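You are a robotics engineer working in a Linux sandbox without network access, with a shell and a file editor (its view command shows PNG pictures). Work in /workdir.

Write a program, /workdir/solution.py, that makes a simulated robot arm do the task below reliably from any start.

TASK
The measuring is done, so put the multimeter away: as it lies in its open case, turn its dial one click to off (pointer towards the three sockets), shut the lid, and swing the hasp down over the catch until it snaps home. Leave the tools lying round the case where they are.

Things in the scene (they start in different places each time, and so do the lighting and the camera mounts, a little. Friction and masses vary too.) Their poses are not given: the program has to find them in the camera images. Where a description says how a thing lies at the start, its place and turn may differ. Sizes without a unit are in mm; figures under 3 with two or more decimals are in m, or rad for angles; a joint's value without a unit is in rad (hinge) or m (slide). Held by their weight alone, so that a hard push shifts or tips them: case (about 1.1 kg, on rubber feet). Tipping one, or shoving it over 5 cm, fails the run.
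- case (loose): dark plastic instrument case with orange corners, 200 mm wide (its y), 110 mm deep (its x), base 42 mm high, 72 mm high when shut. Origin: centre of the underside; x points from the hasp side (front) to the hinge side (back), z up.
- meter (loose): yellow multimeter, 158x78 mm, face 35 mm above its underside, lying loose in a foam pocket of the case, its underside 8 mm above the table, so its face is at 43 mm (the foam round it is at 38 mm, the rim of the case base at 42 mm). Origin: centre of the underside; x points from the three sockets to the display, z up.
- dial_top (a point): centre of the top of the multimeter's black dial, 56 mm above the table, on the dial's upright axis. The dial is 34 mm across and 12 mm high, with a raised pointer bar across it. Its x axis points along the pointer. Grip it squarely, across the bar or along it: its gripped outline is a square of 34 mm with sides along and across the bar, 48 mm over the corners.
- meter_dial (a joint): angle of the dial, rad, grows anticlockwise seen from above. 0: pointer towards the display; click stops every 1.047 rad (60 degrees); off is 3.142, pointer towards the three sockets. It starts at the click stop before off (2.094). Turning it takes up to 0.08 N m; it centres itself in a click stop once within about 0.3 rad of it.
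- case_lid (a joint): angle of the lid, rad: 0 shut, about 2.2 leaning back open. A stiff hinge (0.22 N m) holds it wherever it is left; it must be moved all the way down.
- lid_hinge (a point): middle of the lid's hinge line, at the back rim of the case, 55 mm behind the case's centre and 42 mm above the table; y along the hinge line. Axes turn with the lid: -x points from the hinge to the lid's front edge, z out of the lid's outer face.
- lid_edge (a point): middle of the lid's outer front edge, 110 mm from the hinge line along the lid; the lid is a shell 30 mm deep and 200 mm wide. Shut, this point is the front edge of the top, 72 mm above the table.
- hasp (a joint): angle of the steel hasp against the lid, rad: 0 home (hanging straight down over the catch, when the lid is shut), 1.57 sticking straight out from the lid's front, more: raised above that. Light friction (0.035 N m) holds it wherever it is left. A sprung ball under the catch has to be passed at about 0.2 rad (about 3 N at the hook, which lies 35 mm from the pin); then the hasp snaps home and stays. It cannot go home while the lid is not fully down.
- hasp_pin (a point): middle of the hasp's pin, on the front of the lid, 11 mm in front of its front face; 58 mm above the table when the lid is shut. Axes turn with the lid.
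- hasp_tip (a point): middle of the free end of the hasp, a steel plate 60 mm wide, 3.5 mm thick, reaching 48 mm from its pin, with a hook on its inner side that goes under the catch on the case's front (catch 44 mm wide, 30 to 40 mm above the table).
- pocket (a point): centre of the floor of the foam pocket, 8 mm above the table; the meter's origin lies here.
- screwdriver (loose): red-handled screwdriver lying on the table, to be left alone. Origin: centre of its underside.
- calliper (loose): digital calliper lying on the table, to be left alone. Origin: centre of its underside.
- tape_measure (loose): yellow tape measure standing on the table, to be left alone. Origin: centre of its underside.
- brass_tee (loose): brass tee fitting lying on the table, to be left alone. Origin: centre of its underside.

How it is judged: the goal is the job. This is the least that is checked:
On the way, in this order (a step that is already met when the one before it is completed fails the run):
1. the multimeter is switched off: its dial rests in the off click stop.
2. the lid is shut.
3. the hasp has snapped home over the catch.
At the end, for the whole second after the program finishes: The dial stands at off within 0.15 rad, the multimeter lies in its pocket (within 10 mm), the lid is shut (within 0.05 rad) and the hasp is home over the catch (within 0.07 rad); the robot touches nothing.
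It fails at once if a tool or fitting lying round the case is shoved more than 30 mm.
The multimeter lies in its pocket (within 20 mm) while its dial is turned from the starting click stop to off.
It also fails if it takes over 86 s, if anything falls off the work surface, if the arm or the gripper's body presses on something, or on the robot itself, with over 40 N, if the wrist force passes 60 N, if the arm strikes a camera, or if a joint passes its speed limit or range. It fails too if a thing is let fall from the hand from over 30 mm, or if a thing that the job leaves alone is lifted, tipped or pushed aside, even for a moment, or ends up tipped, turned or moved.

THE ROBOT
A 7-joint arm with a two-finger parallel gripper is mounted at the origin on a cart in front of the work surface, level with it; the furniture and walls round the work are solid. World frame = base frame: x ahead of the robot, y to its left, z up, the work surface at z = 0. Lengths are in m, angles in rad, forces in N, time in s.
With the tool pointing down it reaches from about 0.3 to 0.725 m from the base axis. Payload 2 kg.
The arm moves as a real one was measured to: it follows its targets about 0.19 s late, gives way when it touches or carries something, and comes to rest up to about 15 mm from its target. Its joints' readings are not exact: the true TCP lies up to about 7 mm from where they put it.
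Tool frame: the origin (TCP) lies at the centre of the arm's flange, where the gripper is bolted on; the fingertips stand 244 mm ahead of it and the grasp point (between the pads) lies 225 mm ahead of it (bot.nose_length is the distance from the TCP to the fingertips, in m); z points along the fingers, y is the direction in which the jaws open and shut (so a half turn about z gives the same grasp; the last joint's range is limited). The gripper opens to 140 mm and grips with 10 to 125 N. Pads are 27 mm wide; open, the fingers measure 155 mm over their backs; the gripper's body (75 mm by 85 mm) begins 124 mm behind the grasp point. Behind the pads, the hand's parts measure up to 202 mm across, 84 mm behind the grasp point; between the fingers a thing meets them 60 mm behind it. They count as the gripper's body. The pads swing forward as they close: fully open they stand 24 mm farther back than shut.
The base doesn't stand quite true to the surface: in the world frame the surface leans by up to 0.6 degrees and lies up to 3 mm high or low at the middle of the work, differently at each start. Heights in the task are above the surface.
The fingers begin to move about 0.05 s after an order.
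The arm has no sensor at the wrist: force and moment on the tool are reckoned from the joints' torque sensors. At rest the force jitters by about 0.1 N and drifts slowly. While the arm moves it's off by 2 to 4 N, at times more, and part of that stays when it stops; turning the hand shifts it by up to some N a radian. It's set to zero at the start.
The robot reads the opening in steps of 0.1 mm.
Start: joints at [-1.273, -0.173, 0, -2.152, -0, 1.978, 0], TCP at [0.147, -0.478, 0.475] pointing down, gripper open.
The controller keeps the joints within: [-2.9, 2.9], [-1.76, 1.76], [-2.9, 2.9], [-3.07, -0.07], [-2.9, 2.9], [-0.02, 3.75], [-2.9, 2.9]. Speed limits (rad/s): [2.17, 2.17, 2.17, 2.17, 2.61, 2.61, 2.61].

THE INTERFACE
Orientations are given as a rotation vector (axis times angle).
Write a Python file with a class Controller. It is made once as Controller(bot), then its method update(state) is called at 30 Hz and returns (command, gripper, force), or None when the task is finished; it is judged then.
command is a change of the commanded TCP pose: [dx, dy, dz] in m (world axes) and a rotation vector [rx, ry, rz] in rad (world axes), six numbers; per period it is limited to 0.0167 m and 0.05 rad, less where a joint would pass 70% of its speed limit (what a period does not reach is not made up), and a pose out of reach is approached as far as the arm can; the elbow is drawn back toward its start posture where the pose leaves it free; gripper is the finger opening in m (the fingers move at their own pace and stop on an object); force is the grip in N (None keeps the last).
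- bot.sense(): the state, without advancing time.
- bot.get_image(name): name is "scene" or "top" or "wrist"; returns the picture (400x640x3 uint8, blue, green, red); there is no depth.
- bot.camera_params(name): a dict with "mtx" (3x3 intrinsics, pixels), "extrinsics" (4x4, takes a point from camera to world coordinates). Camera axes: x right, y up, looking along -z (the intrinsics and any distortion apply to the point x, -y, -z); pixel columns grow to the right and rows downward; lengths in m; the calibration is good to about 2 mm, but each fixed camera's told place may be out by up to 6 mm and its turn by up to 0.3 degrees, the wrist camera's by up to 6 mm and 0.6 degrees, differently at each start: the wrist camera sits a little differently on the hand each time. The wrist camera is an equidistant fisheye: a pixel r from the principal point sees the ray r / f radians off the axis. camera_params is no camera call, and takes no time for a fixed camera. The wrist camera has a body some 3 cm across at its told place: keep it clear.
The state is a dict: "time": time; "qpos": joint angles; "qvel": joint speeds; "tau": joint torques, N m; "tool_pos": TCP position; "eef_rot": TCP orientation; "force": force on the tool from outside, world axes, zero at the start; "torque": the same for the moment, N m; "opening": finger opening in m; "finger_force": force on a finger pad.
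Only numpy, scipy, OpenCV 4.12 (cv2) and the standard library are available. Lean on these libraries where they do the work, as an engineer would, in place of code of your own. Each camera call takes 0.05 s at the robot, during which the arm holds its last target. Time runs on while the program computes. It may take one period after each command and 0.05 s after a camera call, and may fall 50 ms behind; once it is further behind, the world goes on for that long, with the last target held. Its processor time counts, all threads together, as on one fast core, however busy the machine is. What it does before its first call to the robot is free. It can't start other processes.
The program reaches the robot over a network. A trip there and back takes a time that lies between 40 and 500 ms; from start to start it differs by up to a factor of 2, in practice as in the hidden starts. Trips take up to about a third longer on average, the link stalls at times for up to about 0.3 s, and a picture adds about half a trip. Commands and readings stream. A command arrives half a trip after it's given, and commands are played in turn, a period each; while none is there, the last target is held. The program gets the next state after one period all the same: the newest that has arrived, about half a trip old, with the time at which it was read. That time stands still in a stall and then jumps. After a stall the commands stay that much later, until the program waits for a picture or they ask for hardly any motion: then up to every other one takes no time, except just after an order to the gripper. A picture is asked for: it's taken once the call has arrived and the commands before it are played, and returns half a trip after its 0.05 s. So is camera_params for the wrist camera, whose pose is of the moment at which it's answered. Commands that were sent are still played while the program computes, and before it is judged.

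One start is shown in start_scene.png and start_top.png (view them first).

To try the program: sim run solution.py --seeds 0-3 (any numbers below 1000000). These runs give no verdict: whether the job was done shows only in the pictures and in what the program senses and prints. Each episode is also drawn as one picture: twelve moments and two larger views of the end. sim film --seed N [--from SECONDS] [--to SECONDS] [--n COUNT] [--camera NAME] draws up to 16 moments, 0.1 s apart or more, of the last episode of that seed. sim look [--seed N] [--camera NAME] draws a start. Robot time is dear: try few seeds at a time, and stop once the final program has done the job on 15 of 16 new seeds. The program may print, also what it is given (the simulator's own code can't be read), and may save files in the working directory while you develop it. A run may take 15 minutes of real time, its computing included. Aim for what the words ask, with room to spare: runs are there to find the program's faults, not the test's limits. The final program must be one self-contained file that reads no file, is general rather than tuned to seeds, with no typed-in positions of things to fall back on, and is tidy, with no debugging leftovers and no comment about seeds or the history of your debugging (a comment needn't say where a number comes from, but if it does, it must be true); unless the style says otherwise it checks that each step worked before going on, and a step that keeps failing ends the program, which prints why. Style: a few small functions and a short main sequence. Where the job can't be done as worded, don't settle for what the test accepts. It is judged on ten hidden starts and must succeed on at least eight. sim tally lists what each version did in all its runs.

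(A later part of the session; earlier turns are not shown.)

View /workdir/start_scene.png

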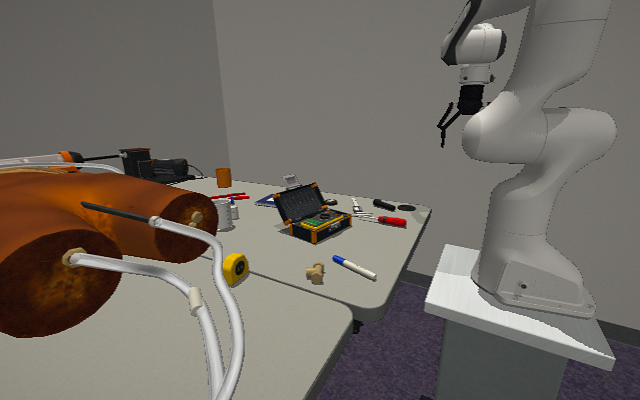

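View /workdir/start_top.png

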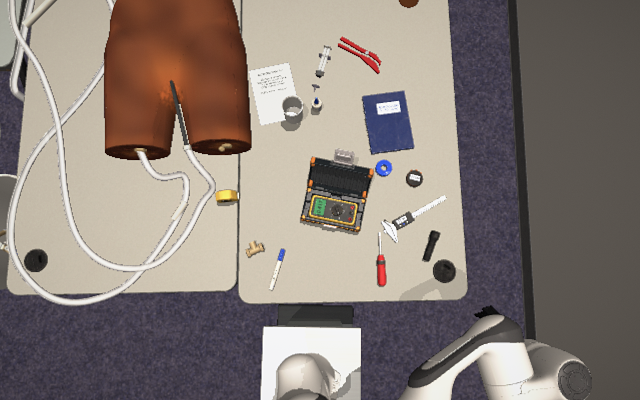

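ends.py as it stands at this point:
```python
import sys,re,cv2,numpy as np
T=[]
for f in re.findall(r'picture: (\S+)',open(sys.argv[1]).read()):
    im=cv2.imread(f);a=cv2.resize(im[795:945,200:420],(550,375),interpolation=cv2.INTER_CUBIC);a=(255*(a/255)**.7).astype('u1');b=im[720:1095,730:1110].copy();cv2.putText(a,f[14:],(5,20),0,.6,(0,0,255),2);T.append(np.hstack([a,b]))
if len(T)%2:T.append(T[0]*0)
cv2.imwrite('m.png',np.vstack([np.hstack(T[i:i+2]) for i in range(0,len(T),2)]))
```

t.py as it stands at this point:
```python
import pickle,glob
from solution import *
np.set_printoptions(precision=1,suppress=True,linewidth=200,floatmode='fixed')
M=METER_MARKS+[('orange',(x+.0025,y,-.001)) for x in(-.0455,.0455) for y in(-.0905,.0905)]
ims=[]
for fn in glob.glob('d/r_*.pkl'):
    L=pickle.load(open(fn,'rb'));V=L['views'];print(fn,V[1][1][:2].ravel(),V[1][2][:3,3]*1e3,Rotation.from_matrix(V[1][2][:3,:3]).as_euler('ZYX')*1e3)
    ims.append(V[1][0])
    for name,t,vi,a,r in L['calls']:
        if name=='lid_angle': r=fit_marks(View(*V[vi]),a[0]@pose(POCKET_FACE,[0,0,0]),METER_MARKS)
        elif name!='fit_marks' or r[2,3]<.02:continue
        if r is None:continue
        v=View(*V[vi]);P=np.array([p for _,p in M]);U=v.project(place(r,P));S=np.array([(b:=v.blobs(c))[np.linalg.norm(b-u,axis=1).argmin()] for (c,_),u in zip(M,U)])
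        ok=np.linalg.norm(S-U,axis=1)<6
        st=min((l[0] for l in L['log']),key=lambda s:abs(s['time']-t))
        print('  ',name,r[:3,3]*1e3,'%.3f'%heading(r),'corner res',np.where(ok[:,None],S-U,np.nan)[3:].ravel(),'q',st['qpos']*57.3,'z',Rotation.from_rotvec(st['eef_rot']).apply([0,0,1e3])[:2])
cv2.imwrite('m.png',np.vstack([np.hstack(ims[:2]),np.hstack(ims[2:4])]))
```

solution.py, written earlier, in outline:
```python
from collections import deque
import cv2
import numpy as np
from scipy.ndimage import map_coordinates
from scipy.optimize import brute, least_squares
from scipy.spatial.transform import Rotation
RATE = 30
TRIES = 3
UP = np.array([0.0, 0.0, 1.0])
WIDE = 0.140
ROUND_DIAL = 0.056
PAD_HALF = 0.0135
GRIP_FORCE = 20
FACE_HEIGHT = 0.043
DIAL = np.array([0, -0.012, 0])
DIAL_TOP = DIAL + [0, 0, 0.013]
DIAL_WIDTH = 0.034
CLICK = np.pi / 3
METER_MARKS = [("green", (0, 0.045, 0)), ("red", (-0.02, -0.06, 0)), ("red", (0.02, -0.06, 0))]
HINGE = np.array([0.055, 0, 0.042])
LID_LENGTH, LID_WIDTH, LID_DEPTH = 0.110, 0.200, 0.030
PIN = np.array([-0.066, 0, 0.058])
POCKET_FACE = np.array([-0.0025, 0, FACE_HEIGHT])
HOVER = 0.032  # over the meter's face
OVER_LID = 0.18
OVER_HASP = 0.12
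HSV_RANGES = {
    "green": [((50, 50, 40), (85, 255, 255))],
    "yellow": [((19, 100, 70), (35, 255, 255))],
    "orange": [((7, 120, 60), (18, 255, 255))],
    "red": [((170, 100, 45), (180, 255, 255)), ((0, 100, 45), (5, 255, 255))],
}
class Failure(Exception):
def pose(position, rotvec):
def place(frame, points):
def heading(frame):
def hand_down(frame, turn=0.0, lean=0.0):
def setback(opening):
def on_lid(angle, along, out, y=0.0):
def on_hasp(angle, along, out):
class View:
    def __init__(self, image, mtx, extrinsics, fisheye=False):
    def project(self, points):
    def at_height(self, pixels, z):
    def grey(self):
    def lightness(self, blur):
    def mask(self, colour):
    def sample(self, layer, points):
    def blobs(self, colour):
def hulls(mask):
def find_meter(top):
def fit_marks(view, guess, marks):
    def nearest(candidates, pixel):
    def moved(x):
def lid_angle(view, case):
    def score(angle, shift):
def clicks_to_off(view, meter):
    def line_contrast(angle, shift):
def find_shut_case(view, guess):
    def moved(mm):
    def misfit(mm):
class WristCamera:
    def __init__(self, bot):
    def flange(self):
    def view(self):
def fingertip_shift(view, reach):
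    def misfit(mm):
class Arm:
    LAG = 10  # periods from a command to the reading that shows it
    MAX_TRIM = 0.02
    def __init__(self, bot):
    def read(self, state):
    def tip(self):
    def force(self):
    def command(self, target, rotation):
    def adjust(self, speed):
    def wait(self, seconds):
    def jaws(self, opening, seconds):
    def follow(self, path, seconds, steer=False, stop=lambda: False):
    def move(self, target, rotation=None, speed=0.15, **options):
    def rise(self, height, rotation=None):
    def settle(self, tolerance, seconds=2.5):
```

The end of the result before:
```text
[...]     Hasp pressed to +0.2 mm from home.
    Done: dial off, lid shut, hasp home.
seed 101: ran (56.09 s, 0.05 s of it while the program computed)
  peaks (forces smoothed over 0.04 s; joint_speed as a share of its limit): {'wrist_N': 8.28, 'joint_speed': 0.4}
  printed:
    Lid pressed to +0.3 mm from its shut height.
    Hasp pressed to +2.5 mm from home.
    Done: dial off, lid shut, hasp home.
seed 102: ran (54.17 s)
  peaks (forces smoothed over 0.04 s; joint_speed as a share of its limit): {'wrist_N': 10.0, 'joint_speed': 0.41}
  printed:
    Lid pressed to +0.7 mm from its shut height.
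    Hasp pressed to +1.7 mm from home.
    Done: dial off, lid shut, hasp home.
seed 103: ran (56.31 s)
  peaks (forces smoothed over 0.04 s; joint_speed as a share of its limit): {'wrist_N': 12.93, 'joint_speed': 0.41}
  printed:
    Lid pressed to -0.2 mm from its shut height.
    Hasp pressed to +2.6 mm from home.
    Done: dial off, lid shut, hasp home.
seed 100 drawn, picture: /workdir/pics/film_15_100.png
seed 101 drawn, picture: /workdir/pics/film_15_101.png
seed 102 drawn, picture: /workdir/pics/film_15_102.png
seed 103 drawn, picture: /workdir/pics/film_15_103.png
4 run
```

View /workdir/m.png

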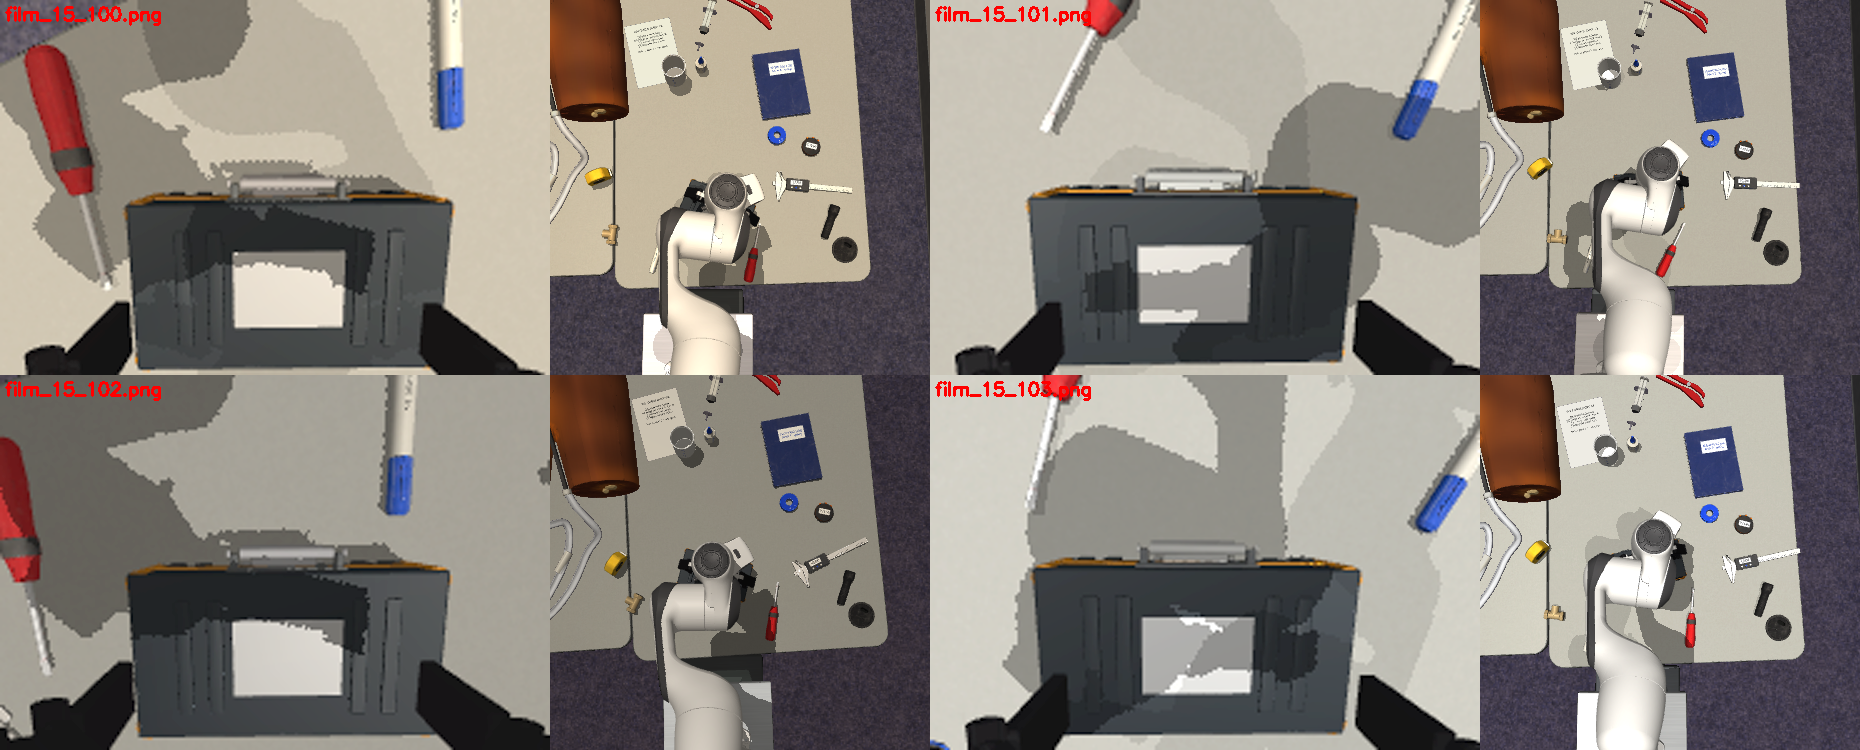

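```bash
cd /workdir; sim run solution.py --seeds 104-109 | tee o2.txt; python3 ends.py o2.txt
```

View /workdir/m.png

```text
seed 104: ran (55.26 s)
  peaks (forces smoothed over 0.04 s; joint_speed as a share of its limit): {'wrist_N': 9.32, 'joint_speed': 0.4}
  printed:
    Lid pressed to +0.7 mm from its shut height.
    Hasp pressed to +0.5 mm from home.
    Done: dial off, lid shut, hasp home.
seed 105: ran (55.48 s)
  peaks (forces smoothed over 0.04 s; joint_speed as a share of its limit): {'wrist_N': 8.69, 'joint_speed': 0.47}
  printed:
    Lid pressed to +0.6 mm from its shut height.
    Hasp pressed to +1.0 mm from home.
    Done: dial off, lid shut, hasp home.
seed 106: ran (55.39 s)
  peaks (forces smoothed over 0.04 s; joint_speed as a share of its limit): {'wrist_N': 8.89, 'joint_speed': 0.41}
  printed:
    Lid pressed to -0.4 mm from its shut height.
    Hasp pressed to +2.3 mm from home.
    Done: dial off, lid shut, hasp home.
seed 107: ran (56.12 s)
  peaks (forces smoothed over 0.04 s; joint_speed as a share of its limit): {'wrist_N': 8.49, 'joint_speed': 0.46}
  printed:
    Lid pressed to +0.3 mm from its shut height.
    Hasp pressed to +0.7 mm from home.
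    Done: dial off, lid shut, hasp home.
seed 108: ran (53.03 s)
  peaks (forces smoothed over 0.04 s; joint_speed as a share of its limit): {'wrist_N': 8.5, 'joint_speed': 0.41}
  printed:
    Lid pressed to -0.3 mm from its shut height.
    Hasp pressed to +1.3 mm from home.
    Done: dial off, lid shut, hasp home.
seed 109: ran (55.88 s, 0.05 s of it while the program computed)
  peaks (forces smoothed over 0.04 s; joint_speed as a share of its limit): {'wrist_N': 10.81, 'joint_speed': 0.41}
  printed:
    Lid pressed to +0.7 mm from its shut height.
    Hasp pressed to +0.7 mm from home.
    Done: dial off, lid shut, hasp home.
seed 104 drawn, picture: /workdir/pics/film_21_104.png
seed 105 drawn, picture: /workdir/pics/film_21_105.png
seed 106 drawn, picture: /workdir/pics/film_21_106.png
seed 107 drawn, picture: /workdir/pics/film_21_107.png
seed 108 drawn, picture: /workdir/pics/film_21_108.png
seed 109 drawn, picture: /workdir/pics/film_21_109.png
6 run
```

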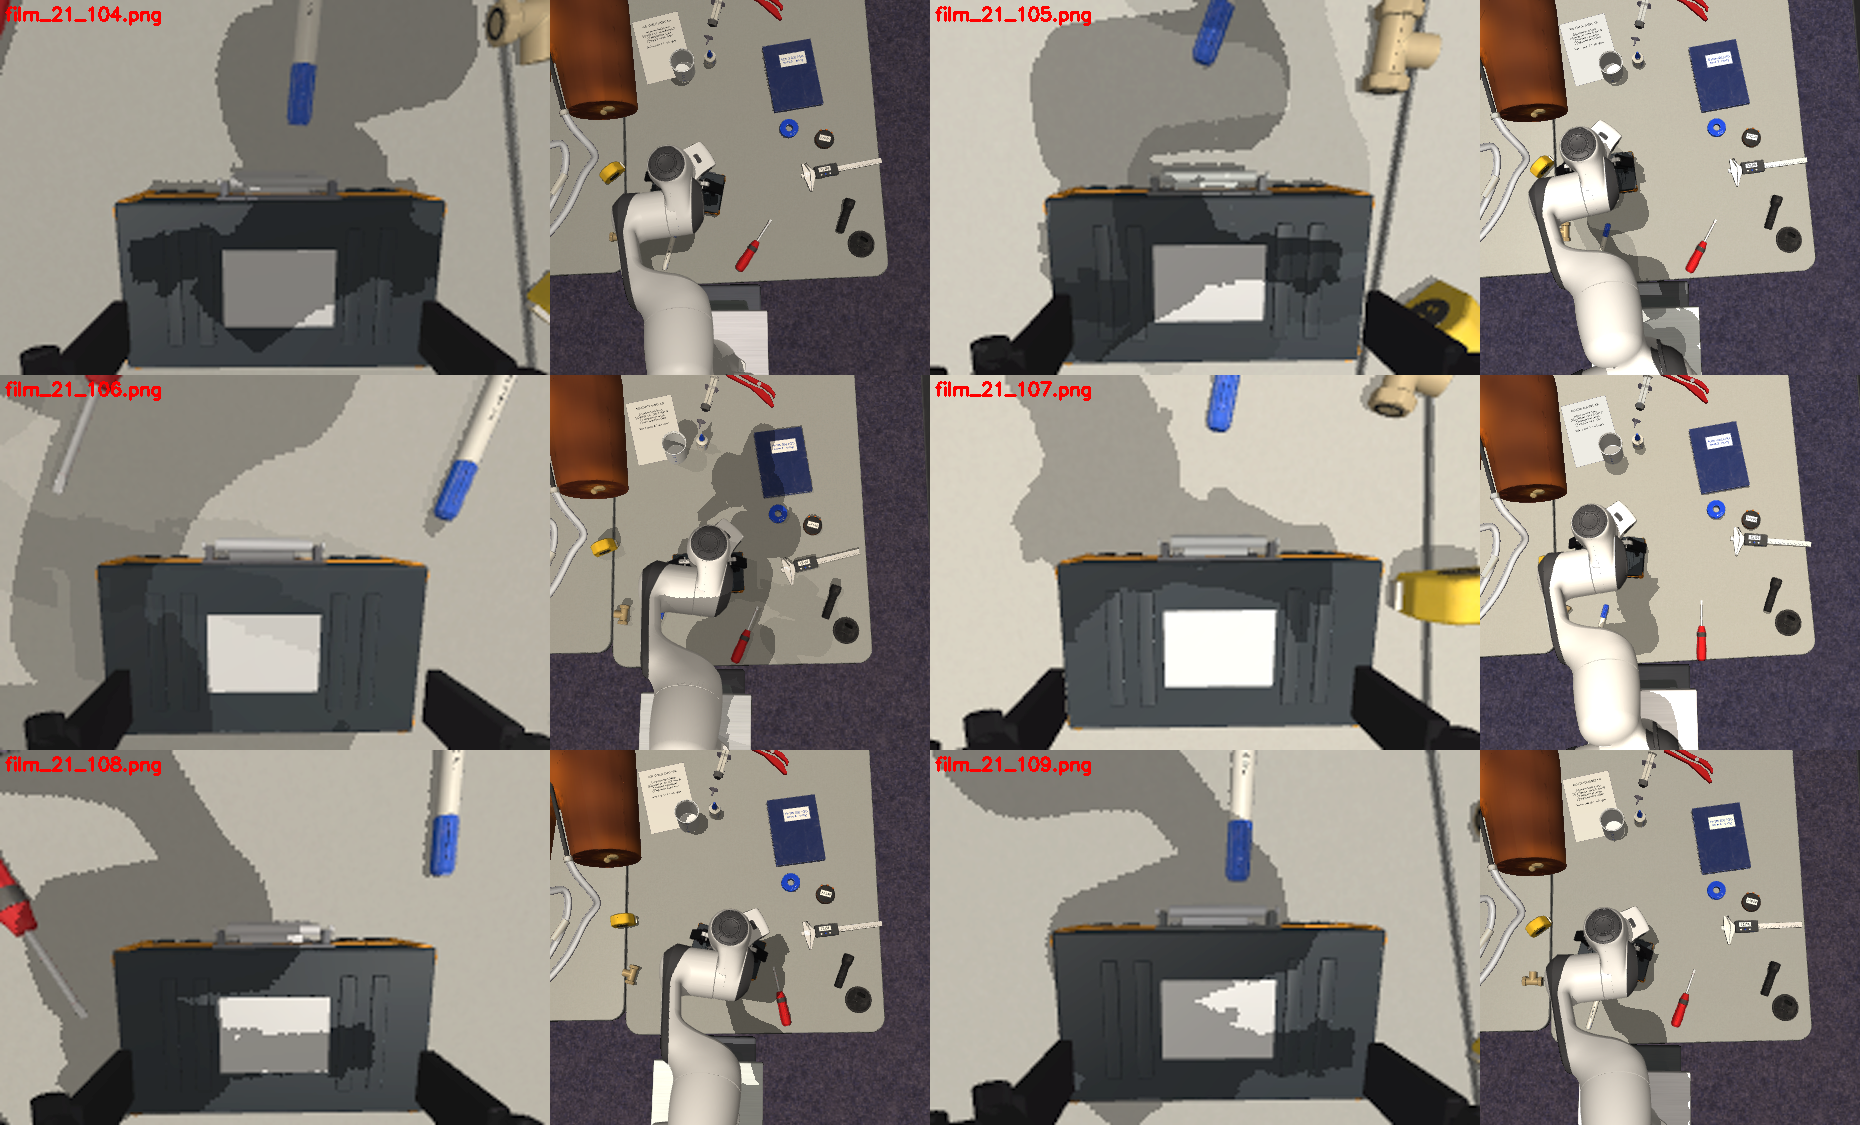

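```bash
cd /workdir; for s in $(seq 100 109) $(seq 200 249); do echo $s $(sim look --seed $s --camera top); done > looks.txt; cat > t.py <<'E'
import pickle
from solution import *
np.set_printoptions(precision=3,suppress=True)
o=pickle.load(open('d/p0.pkl','rb'));ref=o['top'][0];sift=cv2.SIFT_create();k0,d0=sift.detectAndCompute(ref[:310],None);R=[]
for l in open('looks.txt'):
    s,_,f=l.split();im=cv2.imread(f);k,d=sift.detectAndCompute(im[:310],None);m=cv2.BFMatcher(crossCheck=True).match(d,d0)
    A,_=cv2.estimateAffine2D(np.float32([k[a.queryIdx].pt for a in m]),np.float32([k0[a.trainIdx].pt for a in m]))
    try:
        find_meter(View(im,**o['top'][1]));w=cv2.warpAffine(im,A,(640,400),flags=cv2.INTER_NEAREST);p=find_meter(View(w,**o['top'][1]));R.append((int(s),*p[:2,3],heading(p),*place(p,[.19,.085,0])[:2],w))
    except Failure as e:print(s,e)
a=np.array([r[:6] for r in R]);print(len(a),a.min(0),a.max(0));i=np.argsort(-np.minimum(a[:,4]-.7,a[:,5]-.2))[:4];print(a[i]);print(a[:10])
cv2.imwrite('m.png',np.hstack([cv2.resize(R[j][6][90:310,180:400],None,fx=2.2,fy=2.2) for j in i]))
L=pickle.load(open('d/r_5340_85.pkl','rb'));v=View(*L['views'][3]);print('pen',v.at_height([[398,60],[415,62],[405,82]],.008))
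print('leg',View(ref,**o['top'][1]).at_height([[250,148],[220,153]],.06))
E
python3 t.py; sim film --seed 109 --from 38 --to 55 --n 12 --camera wrist;  cp pics/$(ls -t pics | sed -n 1p) m2.png
```

View /workdir/m.png

View /workdir/m2.png

```text
60 [100.      0.423  -0.134  -0.496   0.587  -0.15 ] [249.      0.553   0.125   0.468   0.761   0.253]
[[105.      0.534   0.125   0.086   0.716   0.226]
 [209.      0.544   0.125   0.243   0.708   0.253]
 [215.      0.522   0.104   0.211   0.69    0.227]
 [221.      0.533   0.068   0.169   0.706   0.184]]
[[100.      0.444  -0.049  -0.367   0.652  -0.038]
 [101.      0.507  -0.049   0.082   0.689   0.051]
 [102.      0.459   0.003  -0.27    0.664   0.034]
 [103.      0.511  -0.051   0.224   0.677   0.074]
 [104.      0.496   0.07   -0.164   0.697   0.122]
 [105.      0.534   0.125   0.086   0.716   0.226]
 [106.      0.492  -0.028   0.044   0.678   0.066]
 [107.      0.538   0.089  -0.093   0.735   0.156]
 [108.      0.46   -0.041  -0.291   0.666  -0.014]
 [109.      0.482   0.064  -0.244   0.687   0.101]]
pen [[0.375 0.087 0.008]
 [0.377 0.107 0.008]
 [0.401 0.093 0.008]]
leg [[0.717 0.217 0.06 ]
 [0.7   0.314 0.06 ]]
picture: /workdir/pics/part_2_109.png
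```

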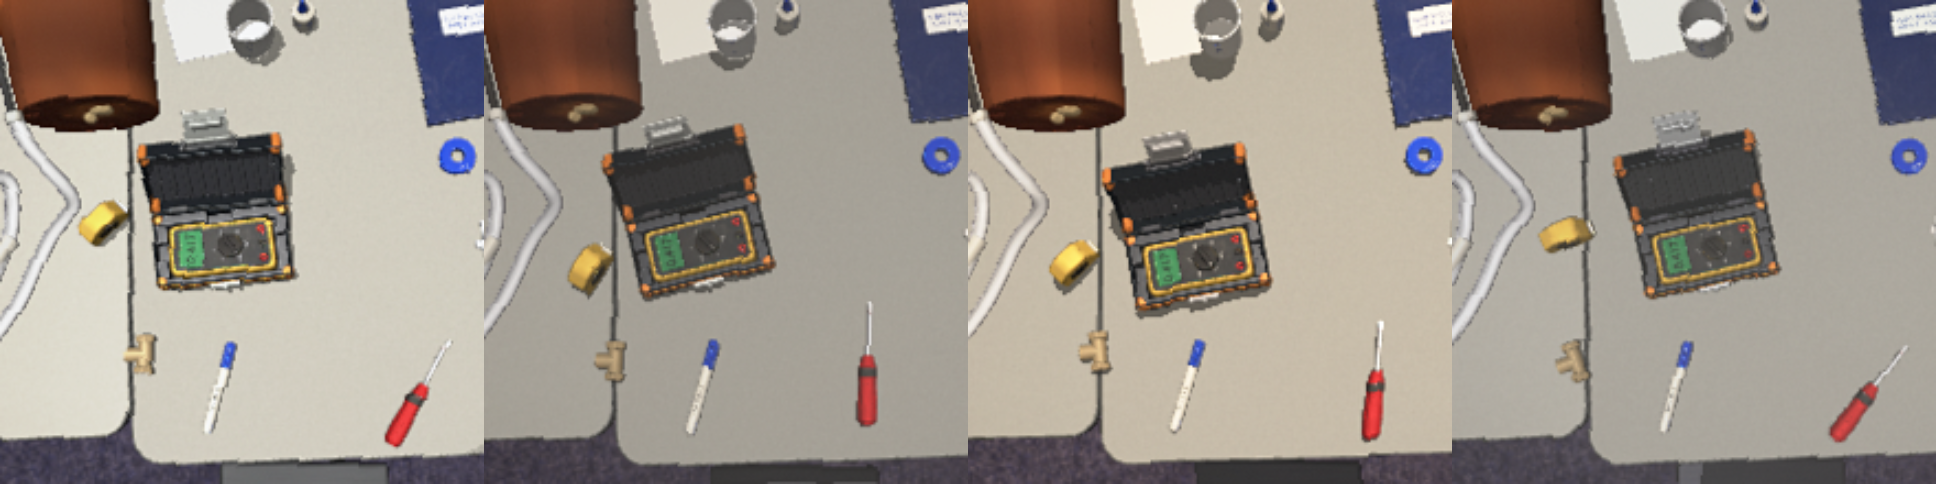

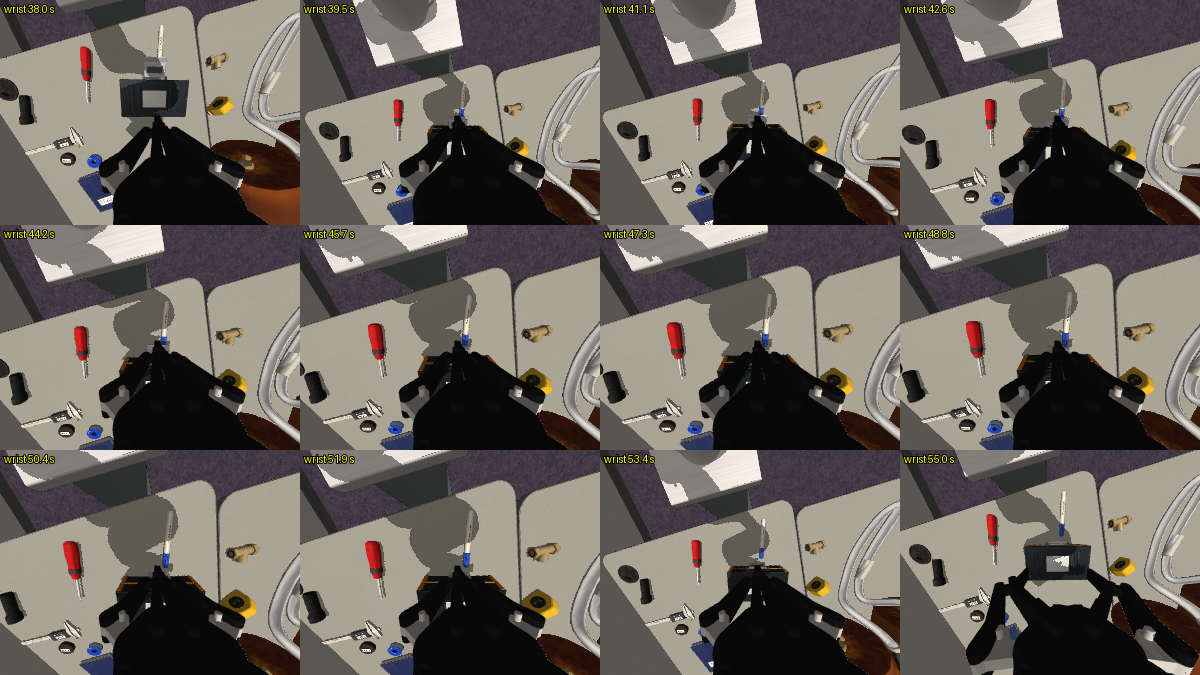

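```bash
cd /workdir; cat >> t.py <<'E'
out=[]
for r in R:
    P=np.linalg.inv(pose([r[1],r[2],0],[0,0,r[3]]));v=View(r[6],**o['top'][1]);m=v.mask('red');m[:245]=0;m[:,:350]=0;m=cv2.erode(m,np.ones((3,3)))
    h=place(P,v.at_height(cv2.findNonZero(m),.01));pen=place(P,np.linspace([.403,.093,0],[.28,.12,0],20))
    out.append((r[0],np.linalg.norm(pen[:,:2]-[-.075,0],axis=1).min(),np.linalg.norm(h[:,:2]-[-.1,0],axis=1).min(),np.hypot(r[1],r[2]),r[3],r[2]))
out=np.array(out)
for c in (1,2,3,4,5):print(c,out[np.argsort(out[:,c])][[0,1,2,-1]][:,[0,c]].round(3).tolist())
E
python3 t.py | tail -5
```

```bash
cd /workdir; sim run solution.py --seeds 209 | tee o3.txt
```

```text
1 [[109.0, 0.013], [104.0, 0.022], [215.0, 0.046], [214.0, 0.24]]
2 [[219.0, 0.069], [214.0, 0.073], [227.0, 0.076], [105.0, 0.294]]
3 [[245.0, 0.435], [222.0, 0.438], [230.0, 0.438], [209.0, 0.558]]
4 [[223.0, -0.496], [228.0, -0.464], [217.0, -0.398], [226.0, 0.468]]
5 [[223.0, -0.134], [214.0, -0.132], [220.0, -0.122], [209.0, 0.125]]
```

```text
seed 209: ran (56.71 s)
  peaks (forces smoothed over 0.04 s; joint_speed as a share of its limit): {'wrist_N': 11.82, 'joint_speed': 0.48}
  printed:
    Lid pressed to -0.2 mm from its shut height.
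    Hasp pressed to +2.0 mm from home.
    Done: dial off, lid shut, hasp home.
seed 209 drawn, picture: /workdir/pics/film_22_209.png
1 run
```

```bash
cd /workdir; for s in 219 223 226 245 214; do sim run solution.py --seeds $s | tee -a o3.txt; done; python3 ends.py o3.txt; sim film --seed 209 --from 22 --to 31 --n 8 --camera wrist; cp pics/$(ls -t pics | sed -n 1p) m2.png; sim tally; sed -n '1,/-- motion/p' solution.py
```

View /workdir/m.png

View /workdir/m2.png

```text
seed 219: ran (54.94 s)
  peaks (forces smoothed over 0.04 s; joint_speed as a share of its limit): {'wrist_N': 10.54, 'joint_speed': 0.41}
  printed:
    Lid pressed to +0.3 mm from its shut height.
    Hasp pressed to +3.4 mm from home.
    Done: dial off, lid shut, hasp home.
seed 219 drawn, picture: /workdir/pics/film_23_219.png
1 run
seed 223: ran (54.01 s)
  peaks (forces smoothed over 0.04 s; joint_speed as a share of its limit): {'wrist_N': 8.63, 'joint_speed': 0.41}
  printed:
    Lid pressed to +0.1 mm from its shut height.
    Hasp pressed to +0.8 mm from home.
    Done: dial off, lid shut, hasp home.
seed 223 drawn, picture: /workdir/pics/film_24_223.png
1 run
seed 226: ran (55.87 s, 0.05 s of it while the program computed)
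  peaks (forces smoothed over 0.04 s; joint_speed as a share of its limit): {'wrist_N': 8.84, 'joint_speed': 0.42}
  printed:
    Lid pressed to +0.4 mm from its shut height.
    Hasp pressed to +2.6 mm from home.
    Done: dial off, lid shut, hasp home.
seed 226 drawn, picture: /workdir/pics/film_25_226.png
1 run
seed 245: ran (54.12 s)
  peaks (forces smoothed over 0.04 s; joint_speed as a share of its limit): {'wrist_N': 9.94, 'joint_speed': 0.41}
  printed:
    Lid pressed to +0.5 mm from its shut height.
    Hasp pressed to +1.2 mm from home.
    Done: dial off, lid shut, hasp home.
seed 245 drawn, picture: /workdir/pics/film_26_245.png
1 run
seed 214: ran (54.91 s)
  peaks (forces smoothed over 0.04 s; joint_speed as a share of its limit): {'wrist_N': 9.36, 'joint_speed': 0.41}
  printed:
    Lid pressed to +0.2 mm from its shut height.
    Hasp pressed to +2.8 mm from home.
    Done: dial off, lid shut, hasp home.
seed 214 drawn, picture: /workdir/pics/film_27_214.png
1 run
picture: /workdir/pics/part_3_209.png
version 1, p0.py: 1 runs, on seeds 0; peak wrist force 0 N, highest fall 0 mm, largest shift of a thing to be left alone 0 mm
version 2, p1.py: 1 runs, on seeds 0; peak wrist force 1 N, highest fall 0 mm, largest shift of a thing to be left alone 0 mm
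version 3, dev.py: 1 runs, on seeds 0; peak wrist force 17 N, highest fall 0 mm, largest shift of a thing to be left alone 0 mm
version 4, dev.py: 4 runs, on seeds 1-4; peak wrist force 14 N, highest fall 0 mm, largest shift of a thing to be left alone 0 mm
version 5, dev.py: 4 runs, on seeds 3-6; peak wrist force 11 N, highest fall 0 mm, largest shift of a thing to be left alone 0 mm
version 6, solution.py as it stands: 16 runs, on seeds 100-109,209,214,219,223,226,245; peak wrist force 13 N, highest fall 0 mm, largest shift of a thing to be left alone 0 mm
"""Put the multimeter away: dial to off, lid shut, hasp home.

Poses are 4x4 matrices. The meter's frame is taken with the case's axes (x to
the hinge, y to the display) and its origin in the middle of the meter's face.
Steps that move the arm are generators that yield one command per period.
"""
from collections import deque

import cv2
import numpy as np
from scipy.ndimage import map_coordinates
from scipy.optimize import brute, least_squares
from scipy.spatial.transform import Rotation

RATE = 30
TRIES = 3
UP = np.array([0.0, 0.0, 1.0])

# Gripper.
WIDE = 0.140
ROUND_DIAL = 0.056
PAD_HALF = 0.0135
GRIP_FORCE = 20

# Meter, in its own frame.
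FACE_HEIGHT = 0.043
DIAL = np.array([0, -0.012, 0])
DIAL_TOP = DIAL + [0, 0, 0.013]
DIAL_WIDTH = 0.034
CLICK = np.pi / 3
METER_MARKS = [("green", (0, 0.045, 0)), ("red", (-0.02, -0.06, 0)), ("red", (0.02, -0.06, 0))]

# Case, in its own frame.
HINGE = np.array([0.055, 0, 0.042])
LID_LENGTH, LID_WIDTH, LID_DEPTH = 0.110, 0.200, 0.030
PIN = np.array([-0.066, 0, 0.058])
POCKET_FACE = np.array([-0.0025, 0, FACE_HEIGHT])

# Heights at which the shut fingertips travel.
HOVER = 0.032  # over the meter's face
OVER_LID = 0.18
OVER_HASP = 0.12

HSV_RANGES = {
    "green": [((50, 50, 40), (85, 255, 255))],
    "yellow": [((19, 100, 70), (35, 255, 255))],
    "orange": [((7, 120, 60), (18, 255, 255))],
    "red": [((170, 100, 45), (180, 255, 255)), ((0, 100, 45), (5, 255, 255))],
}


class Failure(Exception):
    """A step cannot be completed."""


# ---------------------------------------------------------------- geometry

def pose(position, rotvec):
    frame = np.eye(4)
    frame[:3, :3] = Rotation.from_rotvec(rotvec).as_matrix()
    frame[:3, 3] = position
    return frame


def place(frame, points):
    return np.asarray(points) @ frame[:3, :3].T + frame[:3, 3]


def heading(frame):
    return np.arctan2(frame[1, 0], frame[0, 0])


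def hand_down(frame, turn=0.0, lean=0.0):
    """Fingers down, jaws along the frame's y; leaning puts the tips ahead in x."""
    return Rotation.from_euler("ZYX", [heading(frame) + turn, -lean, np.pi])


def setback(opening):
    """How far the fingertips stand back from where they are when shut."""
    return 0.1 * (1 - np.sqrt(1 - (opening / 0.2 - 0.049) ** 2))


def on_lid(angle, along, out, y=0.0):
    """Case coordinates of a lid point, `along` from the hinge and `out` from the rim."""
    c, s = np.cos(angle), np.sin(angle)
    return HINGE + [out * s - along * c, y, along * s + out * c]


def on_hasp(angle, along, out):
    """Case coordinates of a hasp point, with the lid shut."""
    c, s = np.cos(angle), np.sin(angle)
    return PIN + [-along * s - out * c, 0, out * s - along * c]


# ------------------------------------------------------------------ vision

class View:
    """A picture with the model of the camera that took it."""

    def __init__(self, image, mtx, extrinsics, fisheye=False):
        self.image, self.mtx = image, np.asarray(mtx)
        self.camera = extrinsics @ np.diag([1.0, -1, -1, 1])
        self.lens = cv2.fisheye if fisheye else cv2

    def project(self, points):
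        local = place(np.linalg.inv(self.camera), points).reshape(-1, 1, 3)
        return self.lens.projectPoints(local, np.zeros(3), np.zeros(3), self.mtx, np.zeros(4))[0][:, 0]

    def at_height(self, pixels, z):
        flat = self.lens.undistortPoints(np.reshape(pixels, (-1, 1, 2)).astype(float), self.mtx, np.zeros(4))
        rays = cv2.convertPointsToHomogeneous(flat)[:, 0] @ self.camera[:3, :3].T
        return self.camera[:3, 3] + rays * (z - self.camera[2, 3]) / rays[:, 2:]

    def grey(self):
        return cv2.cvtColor(self.image, cv2.COLOR_BGR2GRAY).astype(float)

    def lightness(self, blur):
        """Brightness scaled from 0 to 1 within its neighbourhood, which evens out glare and shade."""
        grey, window = cv2.GaussianBlur(self.grey(), (0, 0), blur), np.ones((11, 11))
        low, high = cv2.erode(grey, window), cv2.dilate(grey, window)
        return (grey - low) / np.maximum(high - low, 25)

    def mask(self, colour):
        hsv = cv2.cvtColor(self.image, cv2.COLOR_BGR2HSV)
        return np.max([cv2.inRange(hsv, *limits) for limits in HSV_RANGES[colour]], axis=0)

    def sample(self, layer, points):
        return map_coordinates(layer, self.project(points).T[::-1], output=float, order=1)

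    def blobs(self, colour):
        """Pixel centres of the patches of a colour."""
        moments = [cv2.moments(hull) for hull in hulls(self.mask(colour))]
        return np.reshape([(m["m10"] / m["m00"], m["m01"] / m["m00"]) for m in moments if m["m00"] > 20], (-1, 2))


def hulls(mask):
    contours, _ = cv2.findContours(mask, cv2.RETR_EXTERNAL, cv2.CHAIN_APPROX_SIMPLE)
    return [cv2.convexHull(contour) for contour in contours]


def find_meter(top):
    """Rough pose of the meter: a green display inside a yellow rim."""
    rims = hulls(cv2.dilate(top.mask("yellow"), np.ones((3, 3))))
    for display in top.blobs("green"):
        for rim in rims:
            centre, sides, _ = box = cv2.minAreaRect(top.at_height(rim, FACE_HEIGHT)[:, :2].astype(np.float32))
            if cv2.pointPolygonTest(rim, tuple(display), False) > 0 and 0.13 < max(sides) < 0.21:
                edges = np.diff(cv2.boxPoints(box)[[0, 1, 2, 3, 0]], axis=0)
                x, y = edges[np.argmax(edges @ (top.at_height(display, FACE_HEIGHT)[0, :2] - centre))]
                return pose([*centre, FACE_HEIGHT], [0, 0, np.arctan2(-x, y)])
    raise Failure("no multimeter in the top picture")


def fit_marks(view, guess, marks):
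    """Level pose that best explains coloured landmarks near a guess, or None."""
    points = np.array([point for _, point in marks])
    blobs = [view.blobs(colour) for colour, _ in marks]
    if not all(map(len, blobs)):
        return None

    def nearest(candidates, pixel):
        return candidates[np.argmin(np.linalg.norm(candidates - pixel, axis=1))]

    def moved(x):
        return guess @ pose(x[:3], [0, 0, x[3]])

    for turn in (0, -0.25, 0.25):
        expected = view.project(place(moved([0, 0, 0, turn]), points))
        expected += nearest(blobs[0], expected[0]) - expected[0]
        seen = np.array(list(map(nearest, blobs, expected)))
        fit = least_squares(lambda x: (view.project(place(moved(x), points)) - seen).ravel(), np.zeros(4))
        if np.abs(fit.fun).max() < 2.5 and np.linalg.norm(fit.x[:3]) < 0.05:
            return moved(fit.x)
    return None


def lid_angle(view, case):
    """Angle of the open lid, from its two orange front corners."""
    orange = cv2.GaussianBlur(view.mask("orange") / 255, (0, 0), 3)

    def score(angle, shift):
        corners = [on_lid(angle, LID_LENGTH, LID_DEPTH / 3, shift + y) for y in (-0.095, 0.095)]
        return view.sample(orange, place(case, corners)).min()

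    shifts = np.linspace(-0.015, 0.015, 7)
    best, angle = max((score(a, shift), a) for a in np.arange(1.6, 2.7, 0.03) for shift in shifts)
    if best < 0.1:
        raise Failure("the open lid is not to be seen behind the multimeter")
    return angle


def clicks_to_off(view, meter):
    """Anticlockwise clicks from the pointer's white line to off."""
    grey = np.log1p(view.grey())

    def line_contrast(angle, shift):
        pointer = meter @ pose(DIAL_TOP, [0, 0, angle])
        left, line, right = (
            view.sample(grey, place(pointer, [(shift + x, -r, 0) for r in np.linspace(0.007, 0.014, 8)]))
            for x in (-0.003, 0, 0.003))
        return np.mean(line - np.maximum(left, right))

    shifts = np.linspace(-0.0015, 0.0015, 7)
    return max((-1, 0, 1), key=lambda n: max(line_contrast(-n * CLICK, shift) for shift in shifts))


def find_shut_case(view, guess):
    """Pose of the shut case, from the dark outline of its lid seen from straight above."""
    outline, outward = [], []
    for side in (-1, 1):
        outline += [(side * LID_LENGTH / 2, y) for y in np.linspace(-0.085, 0.085, 35) if abs(y) > 0.042]
        outward += [(side, 0, 0)] * (len(outline) - len(outward))
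        outline += [(x, side * LID_WIDTH / 2) for x in np.linspace(-0.04, 0.04, 17)]
        outward += [(0, side, 0)] * (len(outline) - len(outward))
    outline, outward = np.insert(outline, 2, HINGE[2] + LID_DEPTH, axis=1), np.array(outward)
    light = view.lightness(blur=1.5)

    def moved(mm):
        return guess @ pose([mm[0] / 1000, mm[1] / 1000, 0], [0, 0, mm[2] / 100])

    def misfit(mm):
        frame = moved(mm)
        inside, outside = (view.sample(light, place(frame, outline + d * outward)) for d in (-0.002, 0.002))
        return np.r_[inside, 1 - outside]

    fit = least_squares(misfit, brute(lambda mm: misfit(mm).sum(), [(-18, 18)] * 3, Ns=7, finish=None))
    if fit.fun.mean() > 0.35:
        raise Failure("the shut case is not to be seen where it stood")
    return moved(fit.x)


class WristCamera:
    """The wrist camera, its mount corrected by where it sees the open fingertips."""

    def __init__(self, bot):
        params = bot.camera_params("wrist")
        self.bot, self.mtx = bot, params["mtx"]
        self.mount = np.linalg.inv(self.flange()) @ params["extrinsics"]
        self.mount[:3, 3] -= fingertip_shift(View(bot.get_image("wrist"), self.mtx, self.mount, True),
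                                             bot.nose_length - setback(WIDE))

    def flange(self):
        state = self.bot.sense()
        return pose(state["tool_pos"], state["eef_rot"])

    def view(self):
        image = self.bot.get_image("wrist")
        return View(image, self.mtx, self.flange() @ self.mount, True)


def fingertip_shift(view, reach):
    """Shift, in the tool frame, that lays the fingertips' outline on their dark silhouette."""
    gap = WIDE / 2 + 0.0005
    outline, outward = [], []
    for side in (-1, 1):
        outline += [(x, side * gap, reach) for x in np.linspace(-0.01, 0.01, 8)]
        outline += [(-PAD_HALF, side * (gap + y), reach) for y in np.linspace(0.001, 0.004, 4)]
        outward += [(0, -side, 0)] * 8 + [(-1, 0, 0)] * 4
    outline, outward = np.array(outline), np.array(outward)
    light = view.lightness(blur=1)

    def misfit(mm):
        inside, outside = (view.sample(light, outline + mm / 1000 + d * outward) for d in (-0.001, 0.001))
        return np.r_[inside, 1 - outside]

    start = brute(lambda mm: misfit(np.r_[mm, 0]).sum(), [(-12, 12)] * 2, Ns=17, finish=None)
    fit = least_squares(misfit, np.r_[start, 0])
    if fit.fun.mean() > 0.35:
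        raise Failure("the wrist camera does not see the fingertips")
    return fit.x / 1000


# ------------------------------------------------------------------ motion
```

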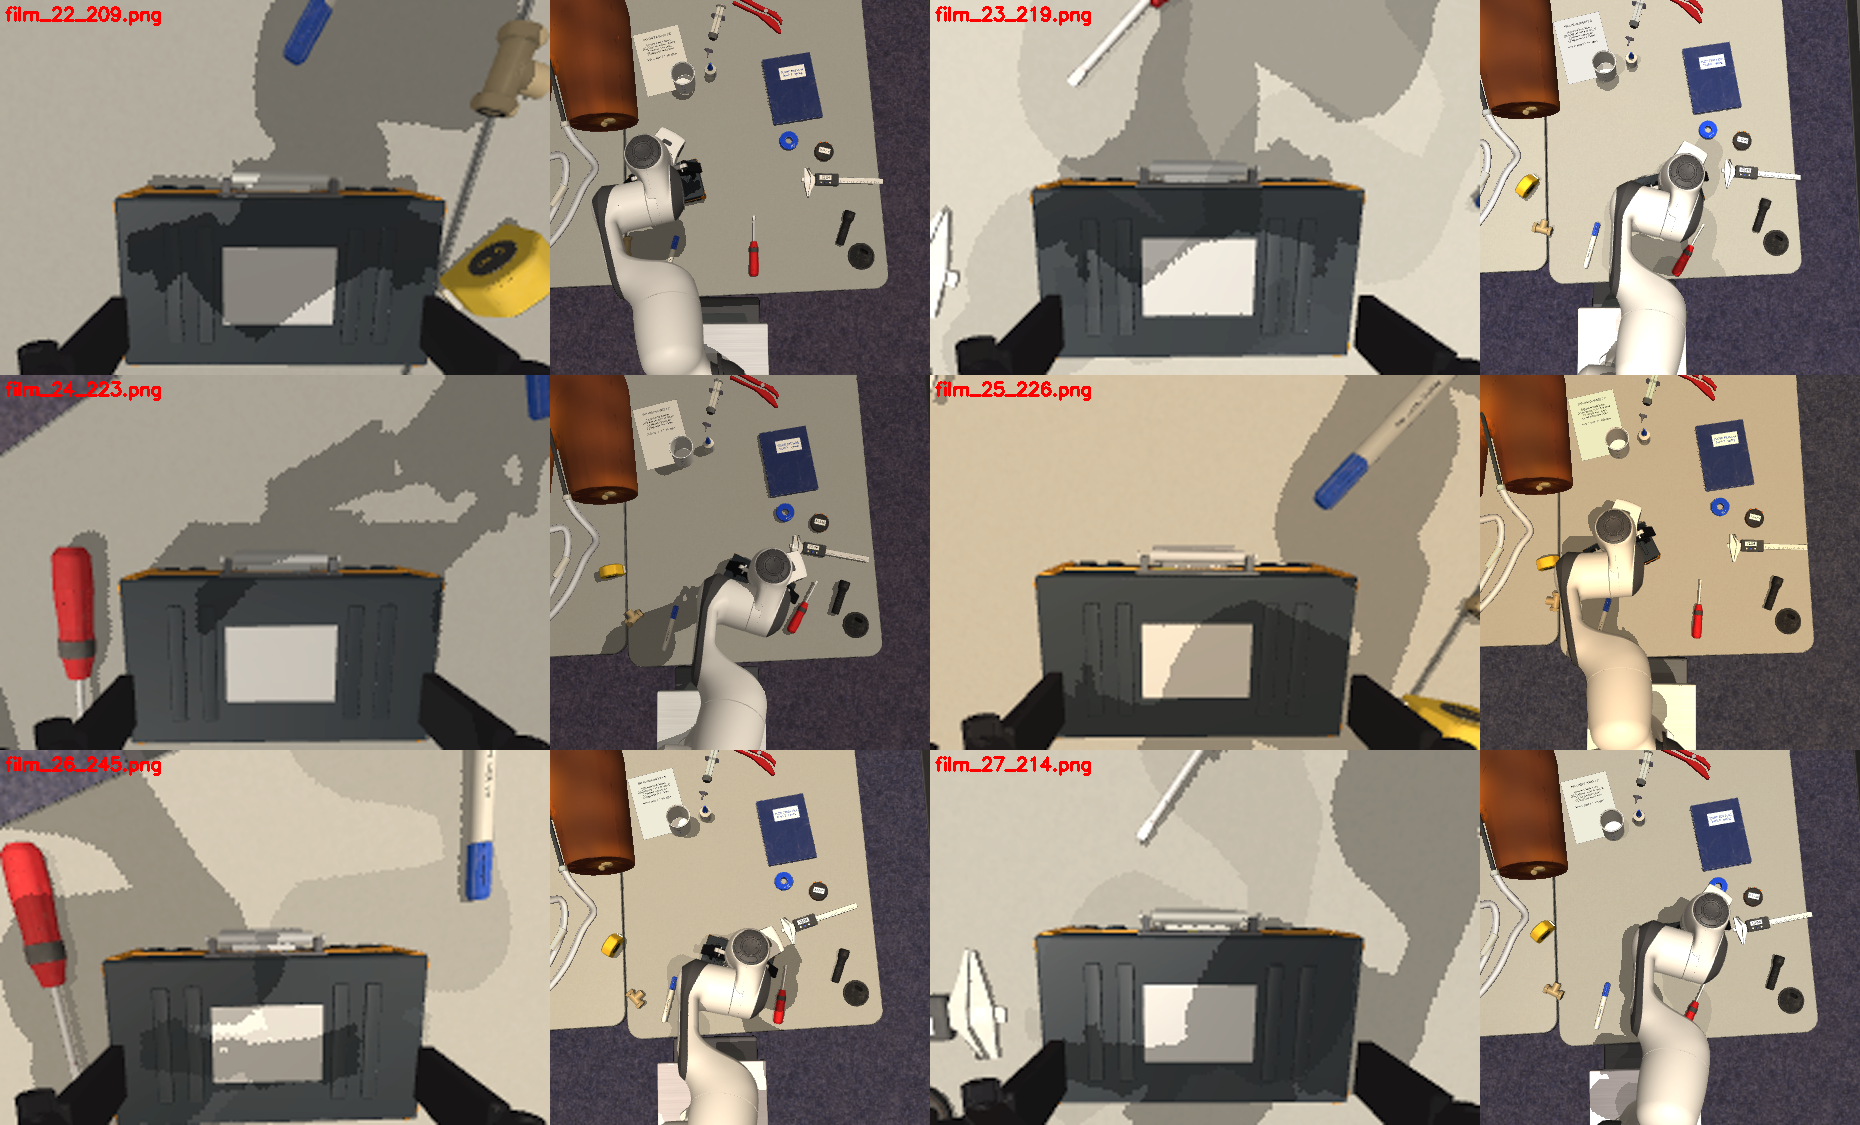

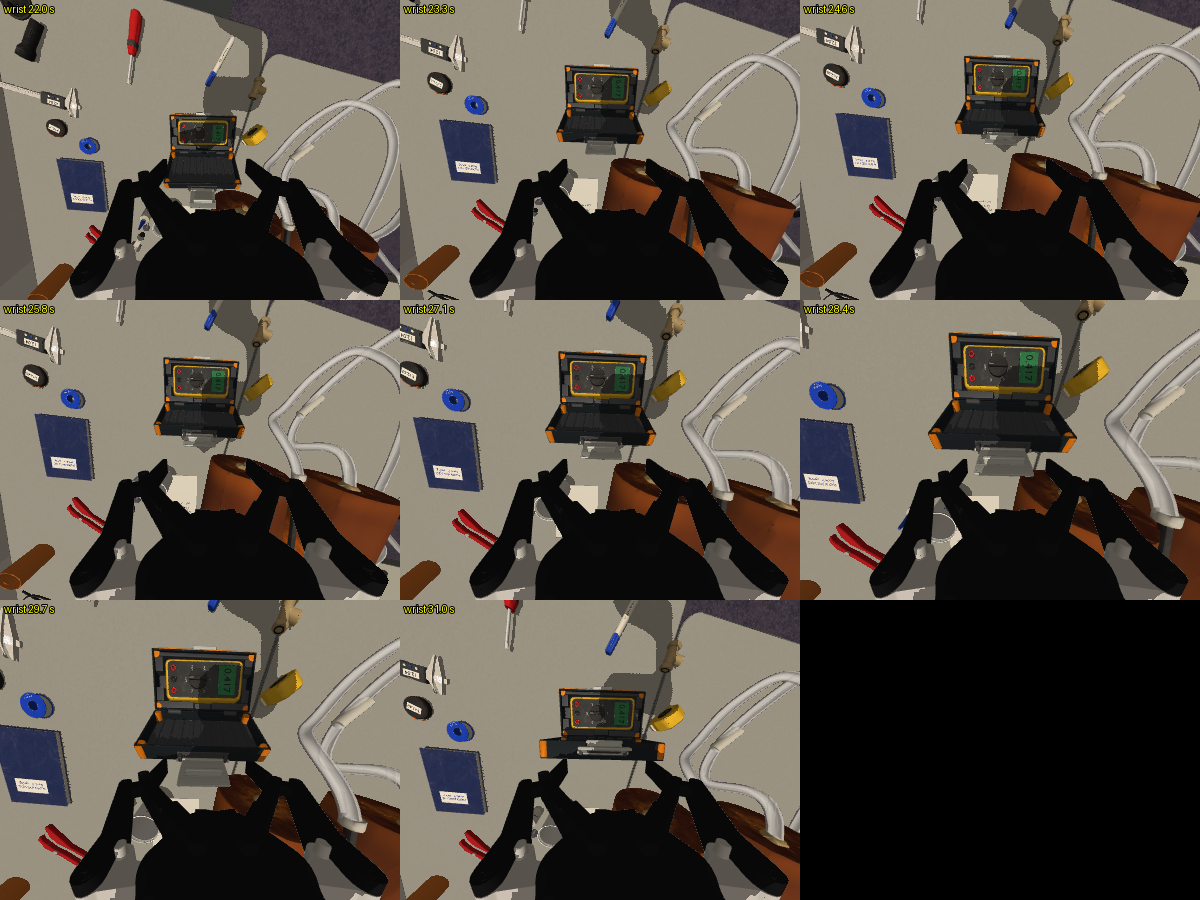

